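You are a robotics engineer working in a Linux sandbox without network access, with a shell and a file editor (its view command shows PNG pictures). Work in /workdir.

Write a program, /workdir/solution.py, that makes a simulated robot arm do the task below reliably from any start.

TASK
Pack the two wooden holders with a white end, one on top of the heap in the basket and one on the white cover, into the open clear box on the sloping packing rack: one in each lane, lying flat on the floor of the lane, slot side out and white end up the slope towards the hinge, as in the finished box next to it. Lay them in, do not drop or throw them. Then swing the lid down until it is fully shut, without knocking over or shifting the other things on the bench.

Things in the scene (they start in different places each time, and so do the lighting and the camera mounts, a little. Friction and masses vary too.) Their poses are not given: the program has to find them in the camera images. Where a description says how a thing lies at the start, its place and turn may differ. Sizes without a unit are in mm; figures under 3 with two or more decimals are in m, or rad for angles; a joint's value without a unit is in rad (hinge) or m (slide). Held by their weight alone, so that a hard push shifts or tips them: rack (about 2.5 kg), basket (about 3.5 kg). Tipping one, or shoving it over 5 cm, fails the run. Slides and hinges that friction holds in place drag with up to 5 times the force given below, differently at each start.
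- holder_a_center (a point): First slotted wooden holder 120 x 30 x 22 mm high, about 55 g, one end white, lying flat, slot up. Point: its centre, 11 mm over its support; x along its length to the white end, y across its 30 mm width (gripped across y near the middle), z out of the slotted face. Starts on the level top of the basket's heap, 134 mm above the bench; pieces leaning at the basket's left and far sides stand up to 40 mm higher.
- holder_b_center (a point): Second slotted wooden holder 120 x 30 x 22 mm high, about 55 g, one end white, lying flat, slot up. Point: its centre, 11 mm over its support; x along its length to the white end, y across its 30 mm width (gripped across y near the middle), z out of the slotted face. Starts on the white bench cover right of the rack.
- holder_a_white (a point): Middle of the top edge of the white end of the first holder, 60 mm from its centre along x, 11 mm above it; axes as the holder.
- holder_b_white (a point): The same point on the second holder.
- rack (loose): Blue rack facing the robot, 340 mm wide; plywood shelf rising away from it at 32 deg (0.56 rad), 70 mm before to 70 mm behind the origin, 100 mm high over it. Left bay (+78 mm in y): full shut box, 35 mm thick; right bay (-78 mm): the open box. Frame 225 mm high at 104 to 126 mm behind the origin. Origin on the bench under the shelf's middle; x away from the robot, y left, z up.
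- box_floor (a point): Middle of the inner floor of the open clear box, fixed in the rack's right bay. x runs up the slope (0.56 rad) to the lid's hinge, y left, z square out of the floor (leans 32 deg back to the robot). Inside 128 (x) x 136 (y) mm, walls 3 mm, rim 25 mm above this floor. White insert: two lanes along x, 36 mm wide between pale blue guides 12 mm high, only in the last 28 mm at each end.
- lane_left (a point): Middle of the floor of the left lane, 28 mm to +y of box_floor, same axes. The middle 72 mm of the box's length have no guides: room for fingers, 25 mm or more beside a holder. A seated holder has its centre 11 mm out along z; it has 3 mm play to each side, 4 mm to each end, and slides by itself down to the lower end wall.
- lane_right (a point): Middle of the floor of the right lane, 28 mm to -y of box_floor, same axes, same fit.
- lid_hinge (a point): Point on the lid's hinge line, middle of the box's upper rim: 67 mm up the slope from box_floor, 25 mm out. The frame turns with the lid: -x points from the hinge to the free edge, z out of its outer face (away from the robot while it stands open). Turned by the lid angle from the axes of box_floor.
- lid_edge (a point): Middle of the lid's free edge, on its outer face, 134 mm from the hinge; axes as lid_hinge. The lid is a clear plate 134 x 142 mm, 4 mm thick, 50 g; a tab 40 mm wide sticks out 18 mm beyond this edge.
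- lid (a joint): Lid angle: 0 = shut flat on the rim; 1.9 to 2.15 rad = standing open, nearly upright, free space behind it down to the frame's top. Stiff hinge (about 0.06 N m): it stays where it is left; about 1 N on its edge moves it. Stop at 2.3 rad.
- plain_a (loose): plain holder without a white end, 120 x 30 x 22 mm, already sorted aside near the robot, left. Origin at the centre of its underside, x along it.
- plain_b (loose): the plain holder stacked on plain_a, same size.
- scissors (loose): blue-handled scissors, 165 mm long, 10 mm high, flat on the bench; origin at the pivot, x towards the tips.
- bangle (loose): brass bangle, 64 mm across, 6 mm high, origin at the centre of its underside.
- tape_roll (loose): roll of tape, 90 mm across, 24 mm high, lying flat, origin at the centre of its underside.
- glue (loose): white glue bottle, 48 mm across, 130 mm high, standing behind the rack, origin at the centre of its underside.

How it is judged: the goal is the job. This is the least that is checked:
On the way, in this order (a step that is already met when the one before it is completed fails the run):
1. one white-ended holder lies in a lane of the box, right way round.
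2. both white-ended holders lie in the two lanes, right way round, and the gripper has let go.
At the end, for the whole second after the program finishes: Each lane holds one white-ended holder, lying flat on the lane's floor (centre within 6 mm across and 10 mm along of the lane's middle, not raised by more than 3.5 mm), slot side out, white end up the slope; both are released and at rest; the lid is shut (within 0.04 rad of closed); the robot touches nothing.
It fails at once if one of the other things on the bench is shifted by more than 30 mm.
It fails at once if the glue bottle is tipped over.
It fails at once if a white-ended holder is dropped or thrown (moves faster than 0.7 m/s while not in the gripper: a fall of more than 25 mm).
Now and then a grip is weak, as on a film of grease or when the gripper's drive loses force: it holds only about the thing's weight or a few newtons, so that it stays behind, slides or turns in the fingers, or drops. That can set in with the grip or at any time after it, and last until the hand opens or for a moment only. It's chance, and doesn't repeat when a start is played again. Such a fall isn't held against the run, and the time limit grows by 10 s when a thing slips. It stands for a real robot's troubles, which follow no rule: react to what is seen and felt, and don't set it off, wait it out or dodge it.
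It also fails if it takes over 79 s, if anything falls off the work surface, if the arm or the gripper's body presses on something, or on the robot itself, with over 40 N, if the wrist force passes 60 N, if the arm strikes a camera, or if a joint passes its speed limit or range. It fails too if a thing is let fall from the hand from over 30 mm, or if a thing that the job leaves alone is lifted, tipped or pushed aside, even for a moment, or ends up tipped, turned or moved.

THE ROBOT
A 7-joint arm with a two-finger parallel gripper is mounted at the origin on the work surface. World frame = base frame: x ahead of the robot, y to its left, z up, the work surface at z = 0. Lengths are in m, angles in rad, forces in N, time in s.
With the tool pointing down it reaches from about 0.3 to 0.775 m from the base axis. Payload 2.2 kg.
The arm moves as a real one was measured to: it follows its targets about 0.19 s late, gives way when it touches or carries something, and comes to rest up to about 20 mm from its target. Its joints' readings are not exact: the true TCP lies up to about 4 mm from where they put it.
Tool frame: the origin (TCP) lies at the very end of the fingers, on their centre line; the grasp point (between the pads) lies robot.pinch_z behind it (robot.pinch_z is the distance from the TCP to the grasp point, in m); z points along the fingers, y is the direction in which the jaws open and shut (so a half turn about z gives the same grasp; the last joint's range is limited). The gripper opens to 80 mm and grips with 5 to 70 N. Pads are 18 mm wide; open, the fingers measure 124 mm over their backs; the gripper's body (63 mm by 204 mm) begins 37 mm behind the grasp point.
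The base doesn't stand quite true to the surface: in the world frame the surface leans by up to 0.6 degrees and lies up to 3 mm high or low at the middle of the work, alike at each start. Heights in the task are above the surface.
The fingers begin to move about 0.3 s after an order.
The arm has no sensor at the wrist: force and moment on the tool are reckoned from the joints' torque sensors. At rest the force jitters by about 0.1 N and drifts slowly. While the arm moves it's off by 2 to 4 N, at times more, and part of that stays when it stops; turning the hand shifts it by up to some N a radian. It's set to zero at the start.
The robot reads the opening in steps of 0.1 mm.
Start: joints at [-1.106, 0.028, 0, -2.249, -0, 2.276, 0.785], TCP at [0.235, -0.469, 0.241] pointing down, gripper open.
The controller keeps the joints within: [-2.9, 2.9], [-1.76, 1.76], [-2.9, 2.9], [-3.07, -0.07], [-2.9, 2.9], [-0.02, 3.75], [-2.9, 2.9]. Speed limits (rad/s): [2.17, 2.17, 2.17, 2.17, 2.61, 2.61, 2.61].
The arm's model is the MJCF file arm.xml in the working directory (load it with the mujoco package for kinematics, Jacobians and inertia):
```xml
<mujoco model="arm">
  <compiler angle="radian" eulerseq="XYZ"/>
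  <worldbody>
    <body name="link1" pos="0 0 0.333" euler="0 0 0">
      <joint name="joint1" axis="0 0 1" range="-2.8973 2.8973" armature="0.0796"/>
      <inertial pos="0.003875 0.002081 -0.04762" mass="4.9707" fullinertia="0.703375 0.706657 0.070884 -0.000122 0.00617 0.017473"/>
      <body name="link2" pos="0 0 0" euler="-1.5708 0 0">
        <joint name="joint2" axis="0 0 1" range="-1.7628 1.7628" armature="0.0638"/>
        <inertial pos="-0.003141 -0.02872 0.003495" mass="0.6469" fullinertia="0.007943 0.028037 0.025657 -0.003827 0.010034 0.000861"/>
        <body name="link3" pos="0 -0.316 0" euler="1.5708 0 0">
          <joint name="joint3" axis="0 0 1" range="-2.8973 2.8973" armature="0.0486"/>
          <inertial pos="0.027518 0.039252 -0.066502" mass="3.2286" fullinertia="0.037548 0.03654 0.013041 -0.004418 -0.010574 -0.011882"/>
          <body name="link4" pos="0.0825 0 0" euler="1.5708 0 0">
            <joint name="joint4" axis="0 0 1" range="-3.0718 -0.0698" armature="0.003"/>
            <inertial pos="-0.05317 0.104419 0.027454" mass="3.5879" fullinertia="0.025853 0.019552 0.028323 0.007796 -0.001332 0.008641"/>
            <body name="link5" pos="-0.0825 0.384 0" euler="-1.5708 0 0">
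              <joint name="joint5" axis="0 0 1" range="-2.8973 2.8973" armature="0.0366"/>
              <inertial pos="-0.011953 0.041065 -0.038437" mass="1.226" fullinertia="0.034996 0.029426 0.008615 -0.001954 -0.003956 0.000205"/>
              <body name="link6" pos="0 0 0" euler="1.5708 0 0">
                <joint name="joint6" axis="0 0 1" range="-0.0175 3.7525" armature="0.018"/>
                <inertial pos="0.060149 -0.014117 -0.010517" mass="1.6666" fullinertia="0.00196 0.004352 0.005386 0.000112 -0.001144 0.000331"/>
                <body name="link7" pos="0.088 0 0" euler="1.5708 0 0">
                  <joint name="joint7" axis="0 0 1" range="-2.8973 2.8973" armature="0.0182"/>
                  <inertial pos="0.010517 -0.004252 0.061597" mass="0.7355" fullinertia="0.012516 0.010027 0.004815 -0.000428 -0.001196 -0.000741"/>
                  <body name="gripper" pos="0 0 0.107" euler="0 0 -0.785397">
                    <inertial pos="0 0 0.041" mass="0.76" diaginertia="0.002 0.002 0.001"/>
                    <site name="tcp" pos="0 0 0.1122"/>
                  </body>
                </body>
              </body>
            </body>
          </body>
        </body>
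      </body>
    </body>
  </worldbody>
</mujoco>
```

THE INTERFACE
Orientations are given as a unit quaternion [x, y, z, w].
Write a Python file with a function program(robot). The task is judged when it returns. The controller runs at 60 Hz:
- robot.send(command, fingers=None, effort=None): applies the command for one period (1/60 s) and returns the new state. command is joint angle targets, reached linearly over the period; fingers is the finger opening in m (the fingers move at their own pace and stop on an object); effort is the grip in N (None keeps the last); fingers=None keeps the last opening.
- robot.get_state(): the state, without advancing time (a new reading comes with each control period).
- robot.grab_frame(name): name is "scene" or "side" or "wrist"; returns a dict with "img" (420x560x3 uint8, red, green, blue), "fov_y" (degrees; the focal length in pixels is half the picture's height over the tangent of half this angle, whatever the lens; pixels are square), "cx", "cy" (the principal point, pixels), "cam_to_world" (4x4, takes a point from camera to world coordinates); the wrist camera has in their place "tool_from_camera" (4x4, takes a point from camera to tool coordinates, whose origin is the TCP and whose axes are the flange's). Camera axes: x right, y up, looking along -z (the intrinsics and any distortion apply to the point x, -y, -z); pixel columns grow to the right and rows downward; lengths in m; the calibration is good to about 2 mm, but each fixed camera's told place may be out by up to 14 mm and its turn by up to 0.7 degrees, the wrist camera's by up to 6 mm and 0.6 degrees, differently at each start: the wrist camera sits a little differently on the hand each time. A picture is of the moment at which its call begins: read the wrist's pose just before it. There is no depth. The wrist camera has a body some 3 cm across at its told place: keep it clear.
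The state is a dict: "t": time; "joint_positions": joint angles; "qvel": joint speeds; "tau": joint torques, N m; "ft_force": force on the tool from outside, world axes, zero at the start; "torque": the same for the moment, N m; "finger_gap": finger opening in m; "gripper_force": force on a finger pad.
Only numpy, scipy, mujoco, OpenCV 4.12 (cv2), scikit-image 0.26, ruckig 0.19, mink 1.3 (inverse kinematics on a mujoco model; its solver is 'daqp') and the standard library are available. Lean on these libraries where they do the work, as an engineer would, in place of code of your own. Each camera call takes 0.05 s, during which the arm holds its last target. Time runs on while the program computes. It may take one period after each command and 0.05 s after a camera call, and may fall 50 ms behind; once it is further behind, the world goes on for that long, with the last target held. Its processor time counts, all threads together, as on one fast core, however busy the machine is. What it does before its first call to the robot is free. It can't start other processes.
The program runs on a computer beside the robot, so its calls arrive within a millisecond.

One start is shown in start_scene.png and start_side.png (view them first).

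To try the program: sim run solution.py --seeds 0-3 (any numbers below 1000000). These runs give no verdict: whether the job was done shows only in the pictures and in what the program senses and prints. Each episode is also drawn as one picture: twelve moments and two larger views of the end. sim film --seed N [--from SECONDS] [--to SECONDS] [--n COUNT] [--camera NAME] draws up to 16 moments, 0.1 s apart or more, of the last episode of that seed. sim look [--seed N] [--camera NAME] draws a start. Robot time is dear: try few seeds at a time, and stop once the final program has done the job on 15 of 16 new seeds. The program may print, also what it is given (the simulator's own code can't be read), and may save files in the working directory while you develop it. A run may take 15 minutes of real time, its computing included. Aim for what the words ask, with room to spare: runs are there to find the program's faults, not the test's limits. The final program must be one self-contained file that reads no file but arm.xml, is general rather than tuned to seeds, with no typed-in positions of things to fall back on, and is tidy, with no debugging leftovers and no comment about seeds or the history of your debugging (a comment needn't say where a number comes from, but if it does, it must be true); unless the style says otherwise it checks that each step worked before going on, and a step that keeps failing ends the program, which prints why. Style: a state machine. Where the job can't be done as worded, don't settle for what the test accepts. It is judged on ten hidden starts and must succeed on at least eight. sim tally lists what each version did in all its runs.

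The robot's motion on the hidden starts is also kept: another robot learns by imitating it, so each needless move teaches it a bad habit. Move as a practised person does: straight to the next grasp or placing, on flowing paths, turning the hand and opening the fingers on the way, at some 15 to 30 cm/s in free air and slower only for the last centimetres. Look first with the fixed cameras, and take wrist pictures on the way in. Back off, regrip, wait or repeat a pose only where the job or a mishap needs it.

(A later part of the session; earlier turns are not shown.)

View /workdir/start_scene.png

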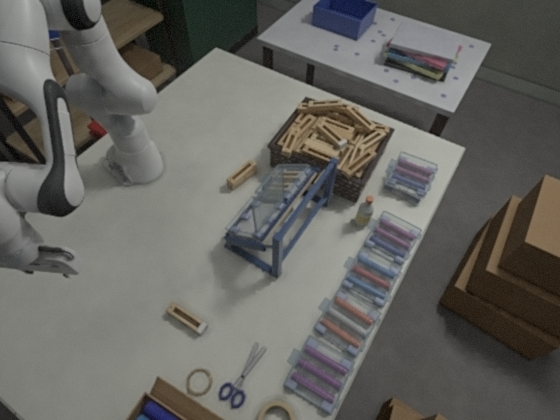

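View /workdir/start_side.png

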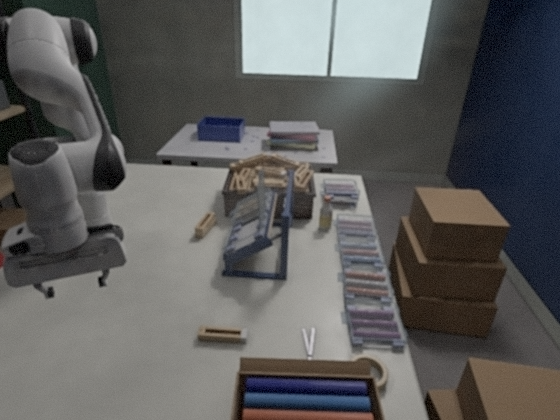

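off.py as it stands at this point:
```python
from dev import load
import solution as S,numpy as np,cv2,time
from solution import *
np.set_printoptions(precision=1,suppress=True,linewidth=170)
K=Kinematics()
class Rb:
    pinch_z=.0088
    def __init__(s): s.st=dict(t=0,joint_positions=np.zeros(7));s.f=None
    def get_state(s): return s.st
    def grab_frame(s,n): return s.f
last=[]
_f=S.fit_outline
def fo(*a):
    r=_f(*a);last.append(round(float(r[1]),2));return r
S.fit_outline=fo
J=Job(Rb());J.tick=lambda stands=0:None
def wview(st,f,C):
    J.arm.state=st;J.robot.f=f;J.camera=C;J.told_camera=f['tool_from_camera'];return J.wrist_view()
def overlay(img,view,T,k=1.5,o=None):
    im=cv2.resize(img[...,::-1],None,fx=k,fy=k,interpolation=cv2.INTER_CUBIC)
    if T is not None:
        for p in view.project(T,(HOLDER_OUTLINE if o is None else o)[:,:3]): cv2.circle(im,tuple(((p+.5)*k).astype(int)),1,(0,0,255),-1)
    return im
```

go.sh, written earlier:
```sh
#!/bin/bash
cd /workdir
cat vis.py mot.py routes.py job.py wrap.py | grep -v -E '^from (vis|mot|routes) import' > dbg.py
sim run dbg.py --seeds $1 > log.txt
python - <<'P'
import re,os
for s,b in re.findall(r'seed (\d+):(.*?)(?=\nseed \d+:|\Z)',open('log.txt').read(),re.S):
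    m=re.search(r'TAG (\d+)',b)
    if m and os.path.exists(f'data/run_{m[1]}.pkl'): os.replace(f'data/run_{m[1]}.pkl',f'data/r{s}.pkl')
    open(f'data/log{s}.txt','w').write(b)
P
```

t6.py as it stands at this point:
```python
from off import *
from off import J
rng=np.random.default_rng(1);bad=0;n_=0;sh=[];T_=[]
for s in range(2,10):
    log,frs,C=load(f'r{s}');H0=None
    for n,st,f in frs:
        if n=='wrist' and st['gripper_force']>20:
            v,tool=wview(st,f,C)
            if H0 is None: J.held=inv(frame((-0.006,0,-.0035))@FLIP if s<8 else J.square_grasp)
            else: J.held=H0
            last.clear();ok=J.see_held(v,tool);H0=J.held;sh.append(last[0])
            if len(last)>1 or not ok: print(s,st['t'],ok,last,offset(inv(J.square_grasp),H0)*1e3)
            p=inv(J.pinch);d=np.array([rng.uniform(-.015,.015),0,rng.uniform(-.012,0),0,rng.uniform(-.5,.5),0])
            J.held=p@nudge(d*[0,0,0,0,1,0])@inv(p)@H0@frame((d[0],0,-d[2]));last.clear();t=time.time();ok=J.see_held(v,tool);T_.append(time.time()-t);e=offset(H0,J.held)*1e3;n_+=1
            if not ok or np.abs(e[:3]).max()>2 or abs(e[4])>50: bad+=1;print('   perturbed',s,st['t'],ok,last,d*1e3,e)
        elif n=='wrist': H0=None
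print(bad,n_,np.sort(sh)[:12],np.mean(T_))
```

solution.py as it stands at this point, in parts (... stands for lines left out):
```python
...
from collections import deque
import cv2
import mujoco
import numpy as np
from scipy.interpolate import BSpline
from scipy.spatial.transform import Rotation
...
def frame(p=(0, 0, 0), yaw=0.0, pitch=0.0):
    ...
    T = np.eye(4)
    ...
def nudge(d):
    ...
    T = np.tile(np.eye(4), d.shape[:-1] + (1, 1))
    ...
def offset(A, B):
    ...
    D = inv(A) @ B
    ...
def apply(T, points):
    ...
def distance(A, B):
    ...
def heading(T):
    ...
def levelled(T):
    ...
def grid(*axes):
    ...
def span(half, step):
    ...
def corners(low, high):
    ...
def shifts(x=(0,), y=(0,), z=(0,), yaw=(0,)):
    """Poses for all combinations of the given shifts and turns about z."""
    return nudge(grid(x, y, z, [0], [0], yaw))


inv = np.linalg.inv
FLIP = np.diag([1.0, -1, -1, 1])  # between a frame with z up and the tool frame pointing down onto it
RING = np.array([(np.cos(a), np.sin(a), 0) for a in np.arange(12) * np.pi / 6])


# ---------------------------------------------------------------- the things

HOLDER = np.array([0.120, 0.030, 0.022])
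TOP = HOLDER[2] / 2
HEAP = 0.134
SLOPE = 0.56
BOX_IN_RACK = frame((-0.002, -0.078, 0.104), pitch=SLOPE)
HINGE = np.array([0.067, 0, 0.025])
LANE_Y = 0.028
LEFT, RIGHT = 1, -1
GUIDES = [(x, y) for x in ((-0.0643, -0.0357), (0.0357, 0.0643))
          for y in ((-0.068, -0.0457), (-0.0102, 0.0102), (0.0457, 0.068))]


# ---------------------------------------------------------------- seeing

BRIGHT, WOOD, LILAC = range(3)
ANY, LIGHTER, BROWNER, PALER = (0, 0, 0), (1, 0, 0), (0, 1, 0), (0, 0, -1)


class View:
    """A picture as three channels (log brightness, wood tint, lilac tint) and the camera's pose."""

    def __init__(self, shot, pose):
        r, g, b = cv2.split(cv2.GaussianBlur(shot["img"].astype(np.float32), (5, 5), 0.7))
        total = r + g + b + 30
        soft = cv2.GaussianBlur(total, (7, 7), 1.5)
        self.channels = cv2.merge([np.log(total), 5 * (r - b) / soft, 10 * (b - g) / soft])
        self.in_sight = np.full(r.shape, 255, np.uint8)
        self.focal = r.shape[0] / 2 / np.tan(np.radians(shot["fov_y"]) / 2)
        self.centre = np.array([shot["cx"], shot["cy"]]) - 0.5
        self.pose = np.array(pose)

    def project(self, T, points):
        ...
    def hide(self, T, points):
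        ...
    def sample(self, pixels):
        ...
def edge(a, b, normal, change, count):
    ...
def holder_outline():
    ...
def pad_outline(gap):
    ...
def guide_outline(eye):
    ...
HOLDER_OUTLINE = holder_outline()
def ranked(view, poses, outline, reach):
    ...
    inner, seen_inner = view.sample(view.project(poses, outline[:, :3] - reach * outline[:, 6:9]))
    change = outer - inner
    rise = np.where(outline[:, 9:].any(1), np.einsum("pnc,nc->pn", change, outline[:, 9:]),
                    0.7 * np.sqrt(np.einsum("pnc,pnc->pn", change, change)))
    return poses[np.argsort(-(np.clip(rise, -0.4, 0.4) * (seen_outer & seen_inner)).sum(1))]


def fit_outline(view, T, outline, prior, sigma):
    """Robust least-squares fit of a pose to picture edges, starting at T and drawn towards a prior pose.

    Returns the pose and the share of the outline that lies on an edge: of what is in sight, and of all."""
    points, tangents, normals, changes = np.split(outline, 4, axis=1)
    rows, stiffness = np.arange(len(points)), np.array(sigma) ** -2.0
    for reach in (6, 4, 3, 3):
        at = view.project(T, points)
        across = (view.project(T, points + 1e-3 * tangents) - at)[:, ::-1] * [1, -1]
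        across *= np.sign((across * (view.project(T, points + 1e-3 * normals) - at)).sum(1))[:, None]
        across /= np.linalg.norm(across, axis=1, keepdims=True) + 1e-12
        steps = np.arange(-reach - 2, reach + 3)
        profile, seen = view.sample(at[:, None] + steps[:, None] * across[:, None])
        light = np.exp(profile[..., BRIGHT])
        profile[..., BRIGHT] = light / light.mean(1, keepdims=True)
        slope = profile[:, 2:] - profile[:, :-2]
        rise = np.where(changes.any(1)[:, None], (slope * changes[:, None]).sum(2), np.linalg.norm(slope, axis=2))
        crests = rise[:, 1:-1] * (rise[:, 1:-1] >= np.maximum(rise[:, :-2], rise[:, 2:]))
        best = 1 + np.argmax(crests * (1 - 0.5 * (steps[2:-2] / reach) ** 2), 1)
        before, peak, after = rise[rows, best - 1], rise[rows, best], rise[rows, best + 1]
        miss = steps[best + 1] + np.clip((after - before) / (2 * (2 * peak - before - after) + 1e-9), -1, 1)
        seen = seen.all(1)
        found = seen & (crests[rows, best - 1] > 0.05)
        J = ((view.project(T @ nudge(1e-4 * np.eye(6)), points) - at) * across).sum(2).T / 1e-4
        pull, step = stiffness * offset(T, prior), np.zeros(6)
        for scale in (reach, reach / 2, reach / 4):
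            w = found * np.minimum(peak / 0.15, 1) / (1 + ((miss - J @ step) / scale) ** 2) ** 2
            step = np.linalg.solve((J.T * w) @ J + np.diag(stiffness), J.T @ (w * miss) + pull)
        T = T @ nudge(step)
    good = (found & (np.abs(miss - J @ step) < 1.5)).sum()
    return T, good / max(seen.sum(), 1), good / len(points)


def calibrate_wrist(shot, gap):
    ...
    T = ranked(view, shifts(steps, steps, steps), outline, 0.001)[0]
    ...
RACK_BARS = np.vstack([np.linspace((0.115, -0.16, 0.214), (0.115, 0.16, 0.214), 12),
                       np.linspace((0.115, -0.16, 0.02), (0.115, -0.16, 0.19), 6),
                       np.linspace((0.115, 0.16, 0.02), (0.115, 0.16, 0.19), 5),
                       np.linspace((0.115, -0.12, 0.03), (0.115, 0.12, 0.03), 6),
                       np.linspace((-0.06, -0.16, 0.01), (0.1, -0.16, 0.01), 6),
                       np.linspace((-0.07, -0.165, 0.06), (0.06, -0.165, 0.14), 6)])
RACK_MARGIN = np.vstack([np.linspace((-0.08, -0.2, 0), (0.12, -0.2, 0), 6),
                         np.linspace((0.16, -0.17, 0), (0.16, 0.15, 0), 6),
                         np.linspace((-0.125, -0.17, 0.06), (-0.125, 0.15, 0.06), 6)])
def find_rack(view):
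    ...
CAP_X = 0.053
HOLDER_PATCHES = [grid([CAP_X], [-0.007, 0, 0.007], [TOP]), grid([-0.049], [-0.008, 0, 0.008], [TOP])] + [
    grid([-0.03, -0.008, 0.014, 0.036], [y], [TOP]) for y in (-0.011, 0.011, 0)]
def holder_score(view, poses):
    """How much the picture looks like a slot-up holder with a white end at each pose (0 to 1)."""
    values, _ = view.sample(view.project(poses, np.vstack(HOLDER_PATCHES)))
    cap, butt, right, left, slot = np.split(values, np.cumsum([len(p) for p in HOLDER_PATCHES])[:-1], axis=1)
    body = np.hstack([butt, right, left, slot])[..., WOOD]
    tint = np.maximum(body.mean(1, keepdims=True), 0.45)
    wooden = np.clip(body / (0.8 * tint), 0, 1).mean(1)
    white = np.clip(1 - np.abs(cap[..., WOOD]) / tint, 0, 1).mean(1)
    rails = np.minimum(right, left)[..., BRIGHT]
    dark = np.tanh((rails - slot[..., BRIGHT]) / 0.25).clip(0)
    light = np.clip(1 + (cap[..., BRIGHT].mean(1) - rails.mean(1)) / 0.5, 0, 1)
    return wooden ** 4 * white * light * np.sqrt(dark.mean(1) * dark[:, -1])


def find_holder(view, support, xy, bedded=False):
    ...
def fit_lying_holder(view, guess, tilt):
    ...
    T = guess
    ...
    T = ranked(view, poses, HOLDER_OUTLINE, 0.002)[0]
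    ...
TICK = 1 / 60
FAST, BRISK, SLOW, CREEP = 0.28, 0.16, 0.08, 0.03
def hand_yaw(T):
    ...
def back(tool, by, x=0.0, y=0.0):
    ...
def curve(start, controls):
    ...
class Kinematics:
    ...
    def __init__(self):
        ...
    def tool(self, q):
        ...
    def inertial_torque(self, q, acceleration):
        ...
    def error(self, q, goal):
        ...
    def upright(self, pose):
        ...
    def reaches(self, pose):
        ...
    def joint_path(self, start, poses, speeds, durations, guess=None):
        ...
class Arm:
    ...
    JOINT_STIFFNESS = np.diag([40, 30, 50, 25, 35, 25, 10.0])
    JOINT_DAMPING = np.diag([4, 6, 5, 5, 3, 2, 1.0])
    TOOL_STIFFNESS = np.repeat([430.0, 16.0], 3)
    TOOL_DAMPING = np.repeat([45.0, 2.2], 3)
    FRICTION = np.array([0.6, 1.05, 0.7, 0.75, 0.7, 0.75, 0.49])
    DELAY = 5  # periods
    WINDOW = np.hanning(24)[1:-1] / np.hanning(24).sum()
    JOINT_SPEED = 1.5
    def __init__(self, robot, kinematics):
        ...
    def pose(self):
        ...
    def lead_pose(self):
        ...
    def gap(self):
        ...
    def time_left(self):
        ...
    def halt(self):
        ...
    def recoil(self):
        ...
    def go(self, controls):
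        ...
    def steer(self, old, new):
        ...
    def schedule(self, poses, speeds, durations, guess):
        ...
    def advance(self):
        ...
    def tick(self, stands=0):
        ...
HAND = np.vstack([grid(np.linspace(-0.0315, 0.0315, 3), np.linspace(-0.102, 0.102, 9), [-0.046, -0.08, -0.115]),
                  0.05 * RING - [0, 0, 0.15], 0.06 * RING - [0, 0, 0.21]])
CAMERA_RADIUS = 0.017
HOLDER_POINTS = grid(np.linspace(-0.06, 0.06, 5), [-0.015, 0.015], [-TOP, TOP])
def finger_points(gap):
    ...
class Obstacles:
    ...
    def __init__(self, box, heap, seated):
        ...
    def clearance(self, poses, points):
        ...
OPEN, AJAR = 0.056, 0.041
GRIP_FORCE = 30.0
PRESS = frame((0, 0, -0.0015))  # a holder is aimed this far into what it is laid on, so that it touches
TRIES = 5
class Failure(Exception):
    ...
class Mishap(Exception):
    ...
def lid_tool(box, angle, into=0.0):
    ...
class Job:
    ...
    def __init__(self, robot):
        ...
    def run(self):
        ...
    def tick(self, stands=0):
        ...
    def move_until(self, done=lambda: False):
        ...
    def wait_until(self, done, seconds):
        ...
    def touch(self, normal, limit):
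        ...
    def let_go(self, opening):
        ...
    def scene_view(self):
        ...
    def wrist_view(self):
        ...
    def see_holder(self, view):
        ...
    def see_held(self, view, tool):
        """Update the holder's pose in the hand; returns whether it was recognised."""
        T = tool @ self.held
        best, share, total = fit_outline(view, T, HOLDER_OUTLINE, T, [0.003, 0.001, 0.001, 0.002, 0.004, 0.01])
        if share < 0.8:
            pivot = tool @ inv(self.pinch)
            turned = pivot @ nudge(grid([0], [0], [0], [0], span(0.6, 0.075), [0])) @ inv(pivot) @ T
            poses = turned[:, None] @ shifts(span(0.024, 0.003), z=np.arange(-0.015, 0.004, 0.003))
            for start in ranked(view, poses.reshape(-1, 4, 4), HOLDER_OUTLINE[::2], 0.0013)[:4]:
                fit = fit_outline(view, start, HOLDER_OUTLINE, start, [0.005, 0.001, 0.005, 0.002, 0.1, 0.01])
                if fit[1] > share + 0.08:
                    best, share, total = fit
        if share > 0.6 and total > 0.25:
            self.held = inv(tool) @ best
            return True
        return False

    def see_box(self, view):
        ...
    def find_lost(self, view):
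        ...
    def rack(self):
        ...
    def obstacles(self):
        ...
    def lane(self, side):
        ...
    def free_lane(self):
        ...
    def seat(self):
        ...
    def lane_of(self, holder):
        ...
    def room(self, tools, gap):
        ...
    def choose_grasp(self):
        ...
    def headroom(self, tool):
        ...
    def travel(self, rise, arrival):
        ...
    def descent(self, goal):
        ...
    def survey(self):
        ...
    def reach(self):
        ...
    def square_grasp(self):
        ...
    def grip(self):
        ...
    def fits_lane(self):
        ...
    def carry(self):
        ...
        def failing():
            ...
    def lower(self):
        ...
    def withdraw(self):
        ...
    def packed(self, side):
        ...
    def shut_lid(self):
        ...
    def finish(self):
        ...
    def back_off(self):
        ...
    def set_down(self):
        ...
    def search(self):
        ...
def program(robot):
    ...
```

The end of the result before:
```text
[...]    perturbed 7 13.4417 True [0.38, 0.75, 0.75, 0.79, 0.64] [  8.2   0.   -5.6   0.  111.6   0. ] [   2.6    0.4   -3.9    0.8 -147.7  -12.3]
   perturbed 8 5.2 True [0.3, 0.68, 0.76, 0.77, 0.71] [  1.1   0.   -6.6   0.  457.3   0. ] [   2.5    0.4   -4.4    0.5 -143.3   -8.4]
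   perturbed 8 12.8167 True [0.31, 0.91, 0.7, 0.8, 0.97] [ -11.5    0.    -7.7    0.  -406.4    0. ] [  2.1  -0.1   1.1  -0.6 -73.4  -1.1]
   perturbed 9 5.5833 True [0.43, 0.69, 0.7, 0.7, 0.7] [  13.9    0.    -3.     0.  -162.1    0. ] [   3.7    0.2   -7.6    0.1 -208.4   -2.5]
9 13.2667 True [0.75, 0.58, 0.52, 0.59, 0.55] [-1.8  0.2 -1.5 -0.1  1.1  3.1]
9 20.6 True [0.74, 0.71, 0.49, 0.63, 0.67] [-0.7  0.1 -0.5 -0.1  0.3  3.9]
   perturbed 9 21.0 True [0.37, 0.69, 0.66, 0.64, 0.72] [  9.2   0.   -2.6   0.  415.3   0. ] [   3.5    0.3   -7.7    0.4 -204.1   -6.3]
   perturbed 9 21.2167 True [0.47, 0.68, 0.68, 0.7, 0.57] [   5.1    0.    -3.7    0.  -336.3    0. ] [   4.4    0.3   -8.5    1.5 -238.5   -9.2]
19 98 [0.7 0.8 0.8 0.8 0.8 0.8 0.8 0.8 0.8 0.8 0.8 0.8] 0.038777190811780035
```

```bash
cd /workdir; python - <<'E'
s=open('solution.py').read()
def rep(a,b,n=1):
    global s
    assert s.count(a)>=1,a
    s=s.replace(a,b)
rep("(log brightness, wood tint","(brightness, wood tint")
rep("cv2.merge([np.log(total),","cv2.merge([total / total.mean(),")
rep('''        light = np.exp(profile[..., BRIGHT])
        profile[..., BRIGHT] = light / light.mean(1, keepdims=True)
''','''        profile[..., BRIGHT] /= profile[..., BRIGHT].mean(1, keepdims=True) + 1e-3
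''')
rep('''    cap, butt, right, left, slot =''','''    values[..., BRIGHT] = np.log(values[..., BRIGHT] + 1e-3)
    cap, butt, right, left, slot =''')
rep('''def fit_outline(''','''def home_in(view, poses, outline, spread):
    """Narrow many rough poses down to one by trying ever smaller random changes of the best."""
    rng = np.random.default_rng(0)
    for scale, reach in ((1, 0.0015), (0.6, 0.001), (0.3, 0.0007)):
        best = ranked(view, poses, outline, reach)[:30]
        poses = np.repeat(best, 25, 0) @ nudge(scale * rng.normal(size=(25 * len(best), 6)) * spread)
    return ranked(view, poses, outline, 0.0005)[0]


def fit_outline(''')
a=s.index("            for start in ranked(view, poses.reshape");b=s.index("        if share > 0.6 and total > 0.25")
s=s[:a]+'''            T = home_in(view, poses.reshape(-1, 4, 4), HOLDER_OUTLINE[::2], [0.002, 0, 0.003, 0, 0.08, 0])
            moved = fit_outline(view, T, HOLDER_OUTLINE, T, [0.005, 0.001, 0.005, 0.002, 0.1, 0.01])
            if moved[1] > share + 0.08:
                best, share, total = moved
'''+s[b:]
rep("if share < 0.8:","if share < 0.75:")
open('solution.py','w').write(s)
E
OMP_NUM_THREADS=1 python t6.py
```

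```text
2 12.9333 True [0.69, 0.72] [ 2.2  0.2 -3.8 -0.1  0.3  0.7]
   perturbed 2 12.9333 True [0.4, 0.72] [ -6.6   0.   -6.2   0.  480.7   0. ] [   2.8    0.    -0.8    0.4 -158.5   -4.3]
   perturbed 2 13.1167 True [0.63, 0.81] [13.8  0.  -3.3  0.  41.2  0. ] [  1.5  -0.    0.4  -0.  -55.8   1.2]
   perturbed 2 13.5333 True [0.24, 0.66] [  0.5   0.  -10.6   0.  123.5   0. ] [   3.7    0.1   -2.8    0.9 -167.5   -6.4]
   perturbed 2 13.8 True [0.27, 0.67] [  8.3   0.   -4.6   0.  417.3   0. ] [   5.2    0.2   -5.3    0.7 -234.7   -6.7]
   perturbed 3 12.8 True [0.58, 0.81] [ 10.8   0.   -1.5   0.  -28.1   0. ] [  0.9   0.1  -0.5  -0.1 -51.9   2.5]
   perturbed 5 13.4083 True [0.37, 0.88] [ 14.2   0.   -2.7   0.  291.1   0. ] [  0.8   0.1  -1.    0.6 -55.3   1.2]
   perturbed 7 5.175 True [0.86] [ -1.6   0.   -7.5   0.  -22.9   0. ] [-0.1 -0.3  2.2 -0.2 26.5  2.8]
9 13.2667 True [0.75, 0.77] [-1.8  0.2 -1.5 -0.1  1.1  2.9]
   perturbed 9 13.2667 False [0.38, 0.57] [  11.2    0.    -7.     0.  -418.     0. ] [ 11.6  -0.    1.6   1.2 418.    0. ]
   perturbed 9 21.4833 True [0.33, 0.78] [-14.3   0.  -11.2   0.  464.5   0. ] [  1.9  -0.1  -0.7   0.1 -88.8   0.2]
9 98 [0.7 0.8 0.8 0.8 0.8 0.8 0.8 0.8 0.8 0.8 0.8 0.8] 0.0591413147595464
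```

```bash
cd /workdir; cat > t7.py <<'E'
from off import *
ims=[]
for s,ts in ((2,(11.38,12.93,13.8)),(9,(13.27,))):
    log,frs,C=load(f'r{s}')
    J.held=inv(frame((-0.006,0,-.0035))@FLIP if s<8 else J.square_grasp)
    for n,st,f in frs:
        if min(abs(st['t']-t) for t in ts)<.02:
            v,tool=wview(st,f,C);last.clear();J.see_held(v,tool);print(last,offset(inv(J.square_grasp),J.held)*1e3)
            ims.append(overlay(f['img'],v,tool@J.held,3.2)[350:1300,500:980])
cv2.imwrite('pics/m.png',np.hstack(ims))
E
python t7.py
```

View /workdir/pics/m.png

```text
[0.81] [ 2.8  0.2 -3.8 -0.   0.5 -0.6]
[0.69, 0.72] [ 2.2  0.2 -3.8 -0.1  0.3  0.7]
[0.89] [ 1.   0.2 -3.7 -0.1  0.3  0.3]
[0.75] [-1.4  0.2 -0.1 -0.1  0.7 -4.2]
```

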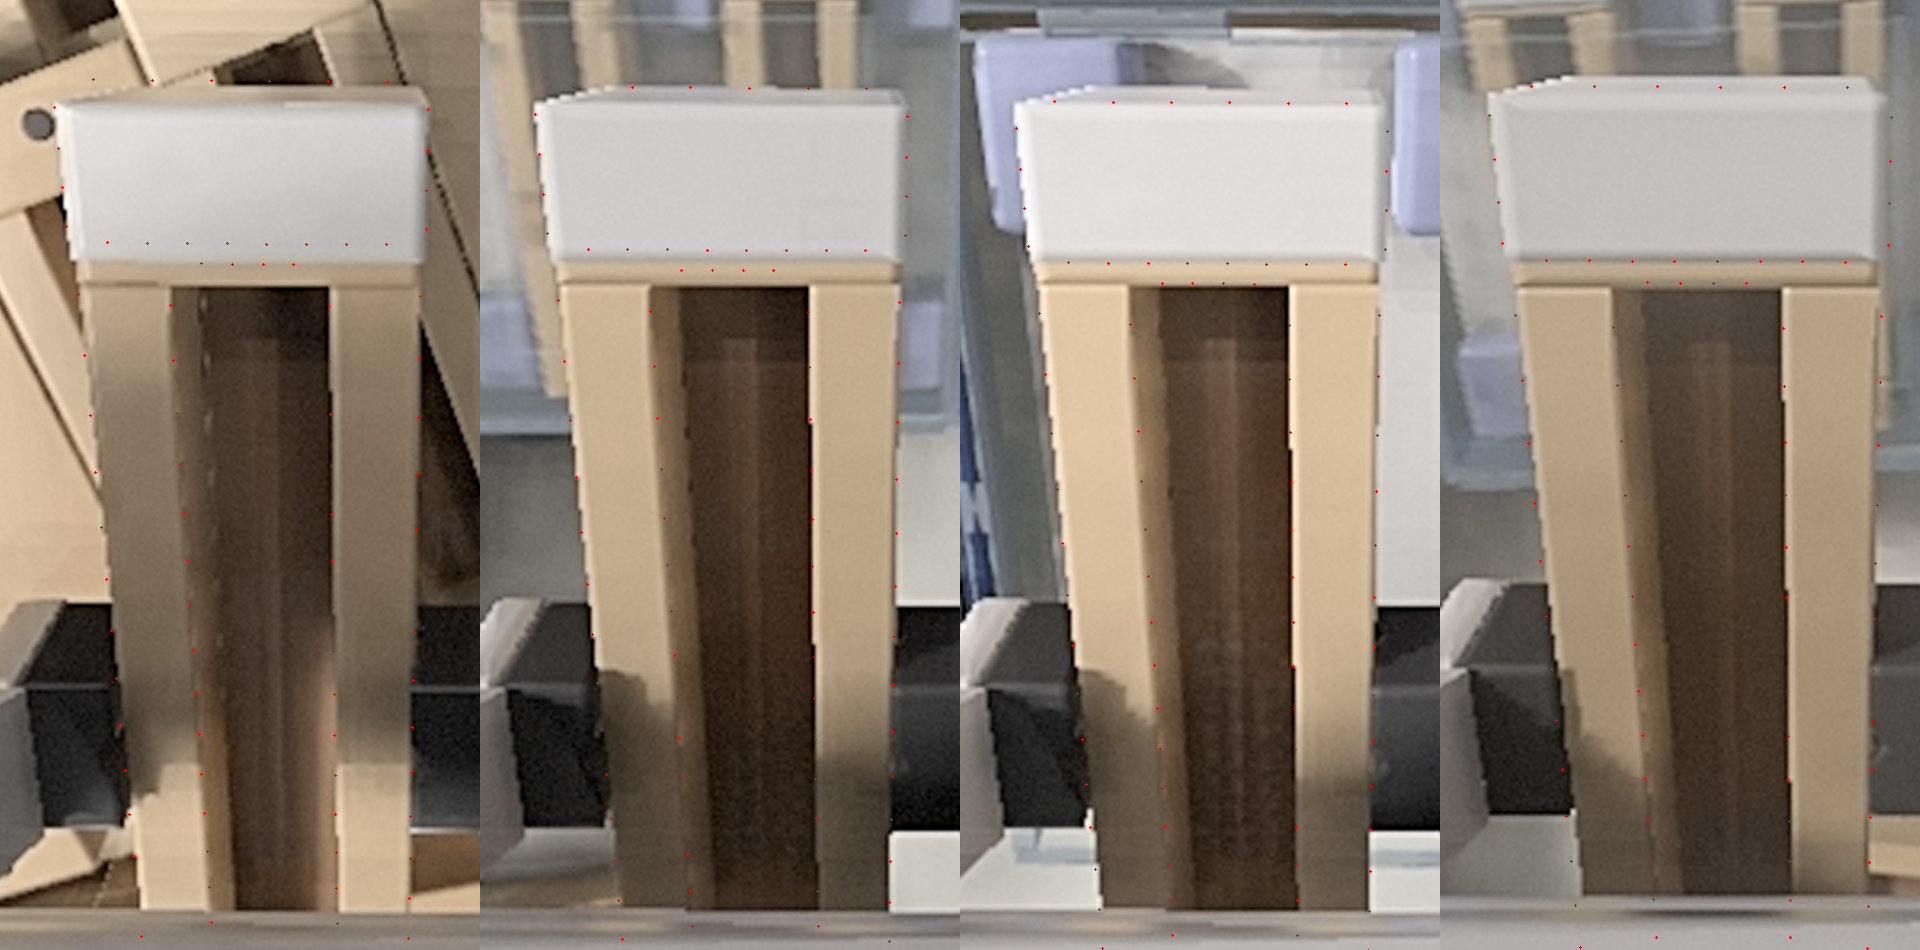

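```bash
cd /workdir; python - <<'E'
s=open('solution.py').read()
def rep(a,b,n=1):
    global s
    assert s.count(a)>=1,a
    s=s.replace(a,b)
rep('''        T = tool @ self.held
        best, share, total = fit_outline(view, T, HOLDER_OUTLINE, T, [0.003, 0.001, 0.001, 0.002, 0.004, 0.01])
''','''        T = tool @ self.held
        slid = ranked(view, T @ shifts(span(0.02, 0.001), z=np.arange(-0.009, 0.002, 0.0015)), HOLDER_OUTLINE, 0.0007)[0]
        best, share, total = fit_outline(view, slid, HOLDER_OUTLINE, slid, [0.003, 0.001, 0.001, 0.002, 0.006, 0.01])
''')
open('solution.py','w').write(s)
E
sed -i 's/if len(last)>1 or not ok: print/if len(last)>1 or not ok or s in(2,9): print/' t6.py; OMP_NUM_THREADS=1 python t6.py
cat > inj.py <<'E'

_plan={};_st={'n':0,'until':-1,'done':set()}
def inject(j,f,e):
    """Development only: open the fingers briefly during a carry to rehearse a drop."""
    if j is None or not hasattr(j,'arm'): return f,e
    t=j.arm.clock;k=len(j.seated)
    if j.held is not None and k not in _st['done']:
        if k not in _plan:
            rng=np.random.default_rng(int(j.box[0,3]*1e7)%99991+k);_plan[k]=t+rng.uniform(0,2.9)
        if t>_plan[k]: _st['done'].add(k);_st['until']=t+.15;log('INJECT',show(j.arm.pose))
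    return (0.034,e) if t<_st['until'] else (f,e)
E
./go.sh 10-11 inj.py; grep -v -E "see_held|see_box|see_holder" log.txt
```

```text
2 3.5167 True [0.91] [ 2.8  0.3 -2.5 -0.   1.6  2.7]
2 4.5 True [0.88] [ 2.8  0.2 -2.7 -0.1  1.7  5.2]
   perturbed 2 4.5 True [0.81] [ 13.5   0.   -8.3   0.  -76.7   0. ] [-0.9 -0.2  2.5  0.7 76.5  8.1]
2 4.75 True [0.86] [ 2.7  0.2 -3.  -0.1  2.   6.7]
2 5.0 True [0.92] [ 2.8  0.2 -2.7 -0.1  1.9  4.7]
2 5.2333 True [0.92] [ 2.8  0.2 -2.8 -0.1  1.7  5.2]
2 5.5 True [0.92] [ 2.8  0.1 -2.8 -0.2  1.   5.7]
   perturbed 2 5.5 True [0.83] [ -1.4   0.  -10.4   0.  -96.9   0. ] [-1.1 -0.2  3.1  0.9 94.8  7.1]
2 11.3833 True [0.92] [ 1.   0.2 -3.4 -0.   1.6 -0.3]
2 12.9333 True [0.86] [ 0.9  0.2 -4.3  0.   0.5  3.1]
   perturbed 2 12.9333 True [0.33, 0.64] [ -6.6   0.   -6.2   0.  480.7   0. ] [   4.4    0.    -1.5   -0.  -177.6   -6.1]
2 13.1167 True [0.88] [ 1.1  0.2 -3.   0.   2.  -0. ]
2 13.3333 True [0.95] [ 1.   0.2 -3.8  0.   1.1  0.8]
   perturbed 2 13.3333 True [0.33, 0.69] [ -6.7   0.  -10.1   0.  469.9   0. ] [ 14.7  -0.    0.2   0.1 -33.5  -2.3]
2 13.5333 True [0.91] [ 1.1  0.2 -3.4  0.   1.4  0. ]
   perturbed 2 13.5333 True [0.71, 0.67] [  0.5   0.  -10.6   0.  123.5   0. ] [   3.4   -0.1    1.2    0.4 -121.2   -6. ]
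2 13.8 True [0.91] [ 1.   0.2 -3.6 -0.   1.7  0.5]
   perturbed 2 13.8 True [0.48, 0.7] [  8.3   0.   -4.6   0.  417.3   0. ] [   5.2    0.3   -5.8    0.7 -242.7   -8.1]
   perturbed 4 3.4083 True [0.86] [11.8  0.  -6.9  0.  89.5  0. ] [  1.4   0.2  -2.4   0.2 -87.4  -7. ]
   perturbed 4 5.2917 True [0.76] [ -10.1    0.    -7.5    0.  -183.3    0. ] [ -1.7  -0.3   5.1   1.3 180.5   9.6]
   perturbed 4 10.975 True [0.85] [   5.7    0.    -9.9    0.  -103.7    0. ] [ -0.9  -0.3   3.9   0.3 101.6   6.4]
   perturbed 4 12.325 True [0.85] [-14.8   0.   -8.9   0.  -78.8   0. ] [-0.7 -0.2  3.   0.2 77.2  8.5]
   perturbed 4 12.4917 True [0.87] [ -11.8    0.    -4.4    0.  -119.6    0. ] [ -1.   -0.4   5.2   0.3 117.9  10.7]
   perturbed 4 12.725 True [0.92] [  6.8   0.   -4.2   0.  -68.8   0. ] [-0.6 -0.2  3.  -0.1 66.8  4.8]
   perturbed 5 3.6417 True [0.76] [  14.9    0.    -9.1    0.  -243.1    0. ] [ -1.9  -0.3   5.8   2.  241.3   9.7]
   perturbed 5 5.0083 True [0.82] [   5.9    0.   -10.5    0.  -123.8    0. ] [ -1.2  -0.3   4.    0.4 121.7   6.2]
   perturbed 5 5.4417 True [0.82] [  2.6   0.   -1.9   0.  226.5   0. ] [   3.8    0.4   -7.4    0.4 -223.4   -7.1]
   perturbed 5 5.7083 True [0.8] [  -4.     0.    -6.6    0.  -132.3    0. ] [ -1.3  -0.2   3.8   0.6 130.3   4.8]
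   perturbed 5 13.2417 True [0.87] [-5.6  0.  -8.2  0.  76.7  0. ] [  1.    0.1  -2.3   0.3 -73.   -2.9]
   perturbed 6 13.8333 True [0.77] [  -4.2    0.    -4.3    0.  -119.     0. ] [ -1.4  -0.3   3.1   1.  116.5  13.7]
   perturbed 7 11.025 True [0.81] [-11.2   0.   -9.3   0.   62.1   0. ] [  0.9   0.1  -1.5  -0.  -57.3  -5.3]
   perturbed 7 12.7417 True [0.79] [ 10.8   0.   -3.2   0.  101.8   0. ] [   1.6    0.2   -3.     0.1 -100.1   -6.8]
   perturbed 8 13.0333 True [0.84] [   3.     0.    -8.9    0.  -235.7    0. ] [ -1.5  -0.6   9.8   1.9 233.3  10.3]
9 3.1667 True [0.92] [-1.   0.2 -0.3 -0.   0.1  0.7]
9 4.6833 True [0.88] [-1.   0.3 -0.6  0.  -1.3  2.4]
9 4.8667 True [0.9] [-0.9  0.3 -0.2  0.  -1.2 -0.2]
9 5.1167 True [0.87] [-0.9  0.3 -0.9  0.1 -2.2  1.8]
9 5.3333 True [0.93] [-0.9  0.3 -0.5  0.1 -2.4  0.7]
9 5.5833 True [0.97] [-0.9  0.3 -0.7  0.2 -4.2  0.8]
9 11.85 True [1.0] [-1.8  0.1 -1.3  0.  -0.4  2.8]
   perturbed 9 11.85 True [0.79] [ -11.     0.    -7.4    0.  -160.8    0. ] [ -1.5  -0.3   5.8   0.8 158.    4.8]
9 13.2667 True [0.75] [-1.4  0.2 -0.1 -0.1  1.5 -3.7]
   perturbed 9 13.2667 False [0.48, 0.57] [  11.2    0.    -7.     0.  -418.     0. ] [ 12.1   0.    1.4  -1.6 418.    0. ]
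9 19.15 True [0.97] [-0.6  0.1 -0.6 -0.   0.6  3.9]
9 20.6 True [0.75] [-0.7  0.2 -0.4 -0.1  1.   2.7]
9 20.8 True [0.85] [-0.6  0.2 -0.3 -0.1  1.2  1.5]
9 21.0 True [0.85] [-0.6  0.2 -0.2 -0.1  1.6  1.2]
9 21.2167 True [0.82] [-0.5  0.2  0.2 -0.1  2.  -1.2]
9 21.4833 True [0.79] [-0.6  0.3 -0.  -0.1  1.2 -1.1]
23 98 [0.8 0.8 0.8 0.8 0.8 0.8 0.8 0.8 0.8 0.8 0.9 0.9] 0.046577791778408754
seed 10: ran (9.39 s, 0.23 s of it while the program computed)
  peaks (forces smoothed over 0.04 s; joint_speed as a share of its limit): {'wrist_N': 13.56, 'joint_speed': 0.69}
  printed:
    0.19     find 0.842 [ 421.  -372.3   11.  -281.8    0.     0. ]
    0.19     find 0.659 [482.2 403.9 145.  402.7   0.    0. ]
    0.19    survey [ 574.   -27.9  104.   -50.  -560.     0. ] [ 5.1  2.4 -1.6]
    0.19 STATE reach
    0.19     go 4 2.407 enderr 0.000
    0.99     find 0.898 [ 415.7 -390.6   11.  -341.8    0.     0. ]
    1.99 STATE grip
    2.61 STATE carry
    2.61     go 8 3.908 enderr 0.000
    4.66 INJECT [ 475.4 -144.   203.2  -82.1 -439.1 3093.1]
    5.2 s: the holder is slipping in the fingers
    5.22 STATE set_down
    5.22     go 7 3.300 enderr 0.000
    5.3 s: the holder has slipped out of the fingers
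    5.33 STATE search
    5.33     go 1 0.801 enderr 0.001
    6.19     find 0.173 [ 820.4 -394.7   11.  1892.6    0.     0. ]
    6.19     find 0.000 None
    6.19     find 0.034 [ 564.1   56.2  121.6 -381.3 -532.9  179.4]
    6.19     find 0.014 [ 550.8   43.2  133.6 -180.3 -356.2   50.1]
    6.19    find_lost 0.25/0.18 None
    6.19     go 3 1.274 enderr 0.000
    7.47     find 0.353 [  400.1    90.4    11.  -1409.9     0.      0. ]
    7.47     find 0.004 [ 388.9  107.8  145.  1087.2    0.     0. ]
    7.47     find 0.597 [  555.2    75.6   115.6 -3134.1   559.     24.4]
    7.53     find 0.450 [  551.6    64.7   133.6 -3042.4   356.4    47.9]
    7.61    find_lost 0.81/0.69 [ 559.7   78.6  110.  3001.6  675.8  -72.3]
    7.61    lane_of None 0.81/0.69 [ -14.4  155.4   -2.1 -182.5  -20.7 3059.6]
    7.61 STATE reach
    Stopped: the holder lies where the hand cannot get at it.
    TAG 90369
seed 11: ran (52.57 s, 0.88 s of it while the program computed)
  peaks (forces smoothed over 0.04 s; joint_speed as a share of its limit): {'wrist_N': 29.66, 'joint_speed': 0.8}
  printed:
    0.16     find 0.864 [ 526.  -366.2   11.   383.6    0.     0. ]
    0.16     find 0.706 [446.2 428.1 145.   -9.1   0.    0. ]
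    0.16    survey [ 557.1 -137.   104.  -140.  -560.    -0. ] [ 6.6 -3.2 -0.9]
    0.16 STATE reach
    0.16     go 4 2.732 enderr 0.000
    1.23     find 0.959 [ 533.8 -358.8   11.   413.6    0.     0. ]
    2.27 STATE grip
    2.89 STATE carry
    2.89     go 8 3.471 enderr 0.000
    3.64 INJECT [ 530.6 -362.3   68.3  377.6    5.2 3134. ]
    4.2 s: the holder is slipping in the fingers
    4.24 STATE set_down
    4.24     go 6 2.336 enderr 0.000
    4.3 s: the holder has slipped out of the fingers
    4.31 STATE search
    4.31     go 1 0.470 enderr 0.000
    4.84     find 0.961 [ 526.  -335.1   11.   654.5    0.     0. ]
    4.84     find 0.000 None
    4.84     find 0.011 [ 571.1 -296.2  145.5  768.  -368.2 -432. ]
    4.84     find 0.011 [ 567.8 -296.7  149.   748.9 -232.9 -277. ]
    4.95    find_lost 0.98/0.98 [ 521.9 -335.6   11.6  670.5    0.     0. ]
    4.95    lane_of None 0.98/0.98 [ -55.2 -173.6  -85.4  226.8  528.7  788.8]
    4.95 STATE reach
    4.95    choose_grasp [-3.   0.  -6.8  0.   0.   0. ] 0.056
    4.95     go 5 1.998 enderr 0.000
    6.33 STATE grip
    6.95 STATE carry
    6.95     go 8 3.493 enderr 0.000
    7.4 s: the holder is slipping in the fingers
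    7.48 STATE set_down
    7.48     go 2 1.490 enderr 0.000
    7.5 s: the holder has slipped out of the fingers
    7.50 STATE search
    7.50     go 1 0.707 enderr 0.000
    8.27     find 0.973 [ 527.3 -342.8   11.   684.5    0.     0. ]
    8.27     find 0.000 None
    8.27     find 0.000 None
    8.27     find 0.000 None
    8.38    find_lost 0.96/0.92 [ 527.1 -340.4   12.3  685.4    0.     0. ]
    8.38    lane_of None 0.96/0.92 [ -49.8 -177.7  -88.   231.   527.5  803.2]
    8.38 STATE reach
    8.38    choose_grasp [-3.   0.  -6.8  0.   0.   0. ] 0.056
    8.38     go 2 1.576 enderr 0.000
    9.35 STATE grip
    9.97 STATE carry
    9.97     go 8 3.501 enderr 0.000
    12.48 STATE lower
    13.37    touch True held-lane [ 0.7  0.1  0.6 -1.2 -1.6  1.7]
    13.72 STATE withdraw
    13.72     go 3 1.391 enderr 0.000
    14.42    lane_of -1 0.98/0.98 [-4.  -0.4  2.5  0.3 -7.   0.1]
    14.42 STATE reach
    14.42     go 6 3.907 enderr 0.000
    16.57     find 0.939 [456.3 441.  145.  -69.1   0.    0. ]
    17.73 STATE grip
    18.35 STATE carry
    18.35     go 8 4.378 enderr 0.000
    19.22 INJECT [  458.8   428.5   229.3    25.2   -31.3 -3125.3]
    19.9 s: the holder has slipped out of the fingers
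    19.88 STATE search
    19.88     go 1 0.470 enderr 0.000
    20.62     find 0.834 [ 319.4  118.8   11.  1832.6    0.     0. ]
    20.69     find 0.563 [  530.5   339.6   149.2 -1470.4    -0.2     3.4]
    20.69     find 0.000 None
    20.69     find 0.000 None
    20.75    find_lost 0.69/0.59 [ 335.6  125.5   38.4 1858.    84.     3. ]
    20.75    lane_of None 0.69/0.59 [-265.4  195.1   73.6  478.6  416.3 1963.6]
    20.75 STATE reach
    20.75    choose_grasp [-3.   0.  -6.8  0.   0.   0. ] 0.056
    20.75     go 4 2.999 enderr 0.000
    23.13 STATE grip
    23.75 STATE carry
    23.75     go 8 4.151 enderr 0.000
    26.2 s: the holder is slipping in the fingers
    26.25 STATE set_down
    26.25     go 7 3.036 enderr 0.000
    29.23    touch False held-lane [ -60.7 -240.   -81.6  224.4  527.3  801.8]
    29.58 STATE search
    29.58     go 1 0.947 enderr 0.000
    30.58     find 0.836 [ 529.8 -339.    11.   654.5    0.     0. ]
    30.58     find 0.000 None
    30.58     find 0.000 None
    30.58     find 0.000 None
    30.72    find_lost 0.77/0.77 [ 526.6 -343.5   10.7  676.9    0.     0. ]
    30.72    lane_of None 0.77/0.77 [ -64.7 -242.9  -84.7  227.8  529.2  794. ]
    30.72 STATE reach
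    30.72    choose_grasp [-3.   0.  -6.8  0.   0.   0. ] 0.056
    30.72     go 2 1.609 enderr 0.000
    31.72 STATE grip
    32.33 STATE carry
    32.33     go 8 3.595 enderr 0.000
    32.9 s: the holder is slipping in the fingers
    32.93 STATE set_down
    32.93     go 3 1.349 enderr 0.000
    34.22    touch False held-lane [ -63.8 -239.5  -84.3  229.2  527.7  799.3]
    34.57 STATE search
    34.57     go 1 0.925 enderr 0.000
    35.55     find 0.858 [  513.2  -355.8    11.  -2487.1     0.      0. ]
    35.55     find 0.000 None
    35.55     find 0.000 None
    35.55     find 0.000 None
    35.63    find_lost 0.79/0.79 [  524.9  -344.1    11.  -2463.2     0.      0. ]
    35.63    lane_of None 0.79/0.79 [  -65.9  -243.8   -83.6  -648.1   279.5 -2249.7]
    35.63 STATE reach
    35.63    choose_grasp [-3.   0.  -6.8  0.   0.   0. ] 0.056
    35.63     go 2 9.520 enderr 0.000
    44.55 STATE grip
    45.17 STATE carry
    45.17     go 10 4.826 enderr 0.000
    48.98 STATE lower
    49.25    touch True held-lane [-7.2  0.1 20.6  0.6 -1.1 -2.5]
    49.2 s: the holder has stopped short of the lane's floor
    49.25 STATE carry
    49.25     go 7 2.071 enderr 0.000
    50.30 STATE lower
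    50.67    touch True held-lane [-4.6  0.4 19.2  0.8 -1.6 -1.6]
    50.7 s: the holder has stopped short of the lane's floor
    Stopped: the step 'carry' keeps failing.
    TAG 92468
    FORCE DIP [7.15, 7.1667, 7.1833, 7.4]
seed 10 drawn, picture: /workdir/pics/film_25_10.png
seed 11 drawn, picture: /workdir/pics/film_25_11.png
2 run
```

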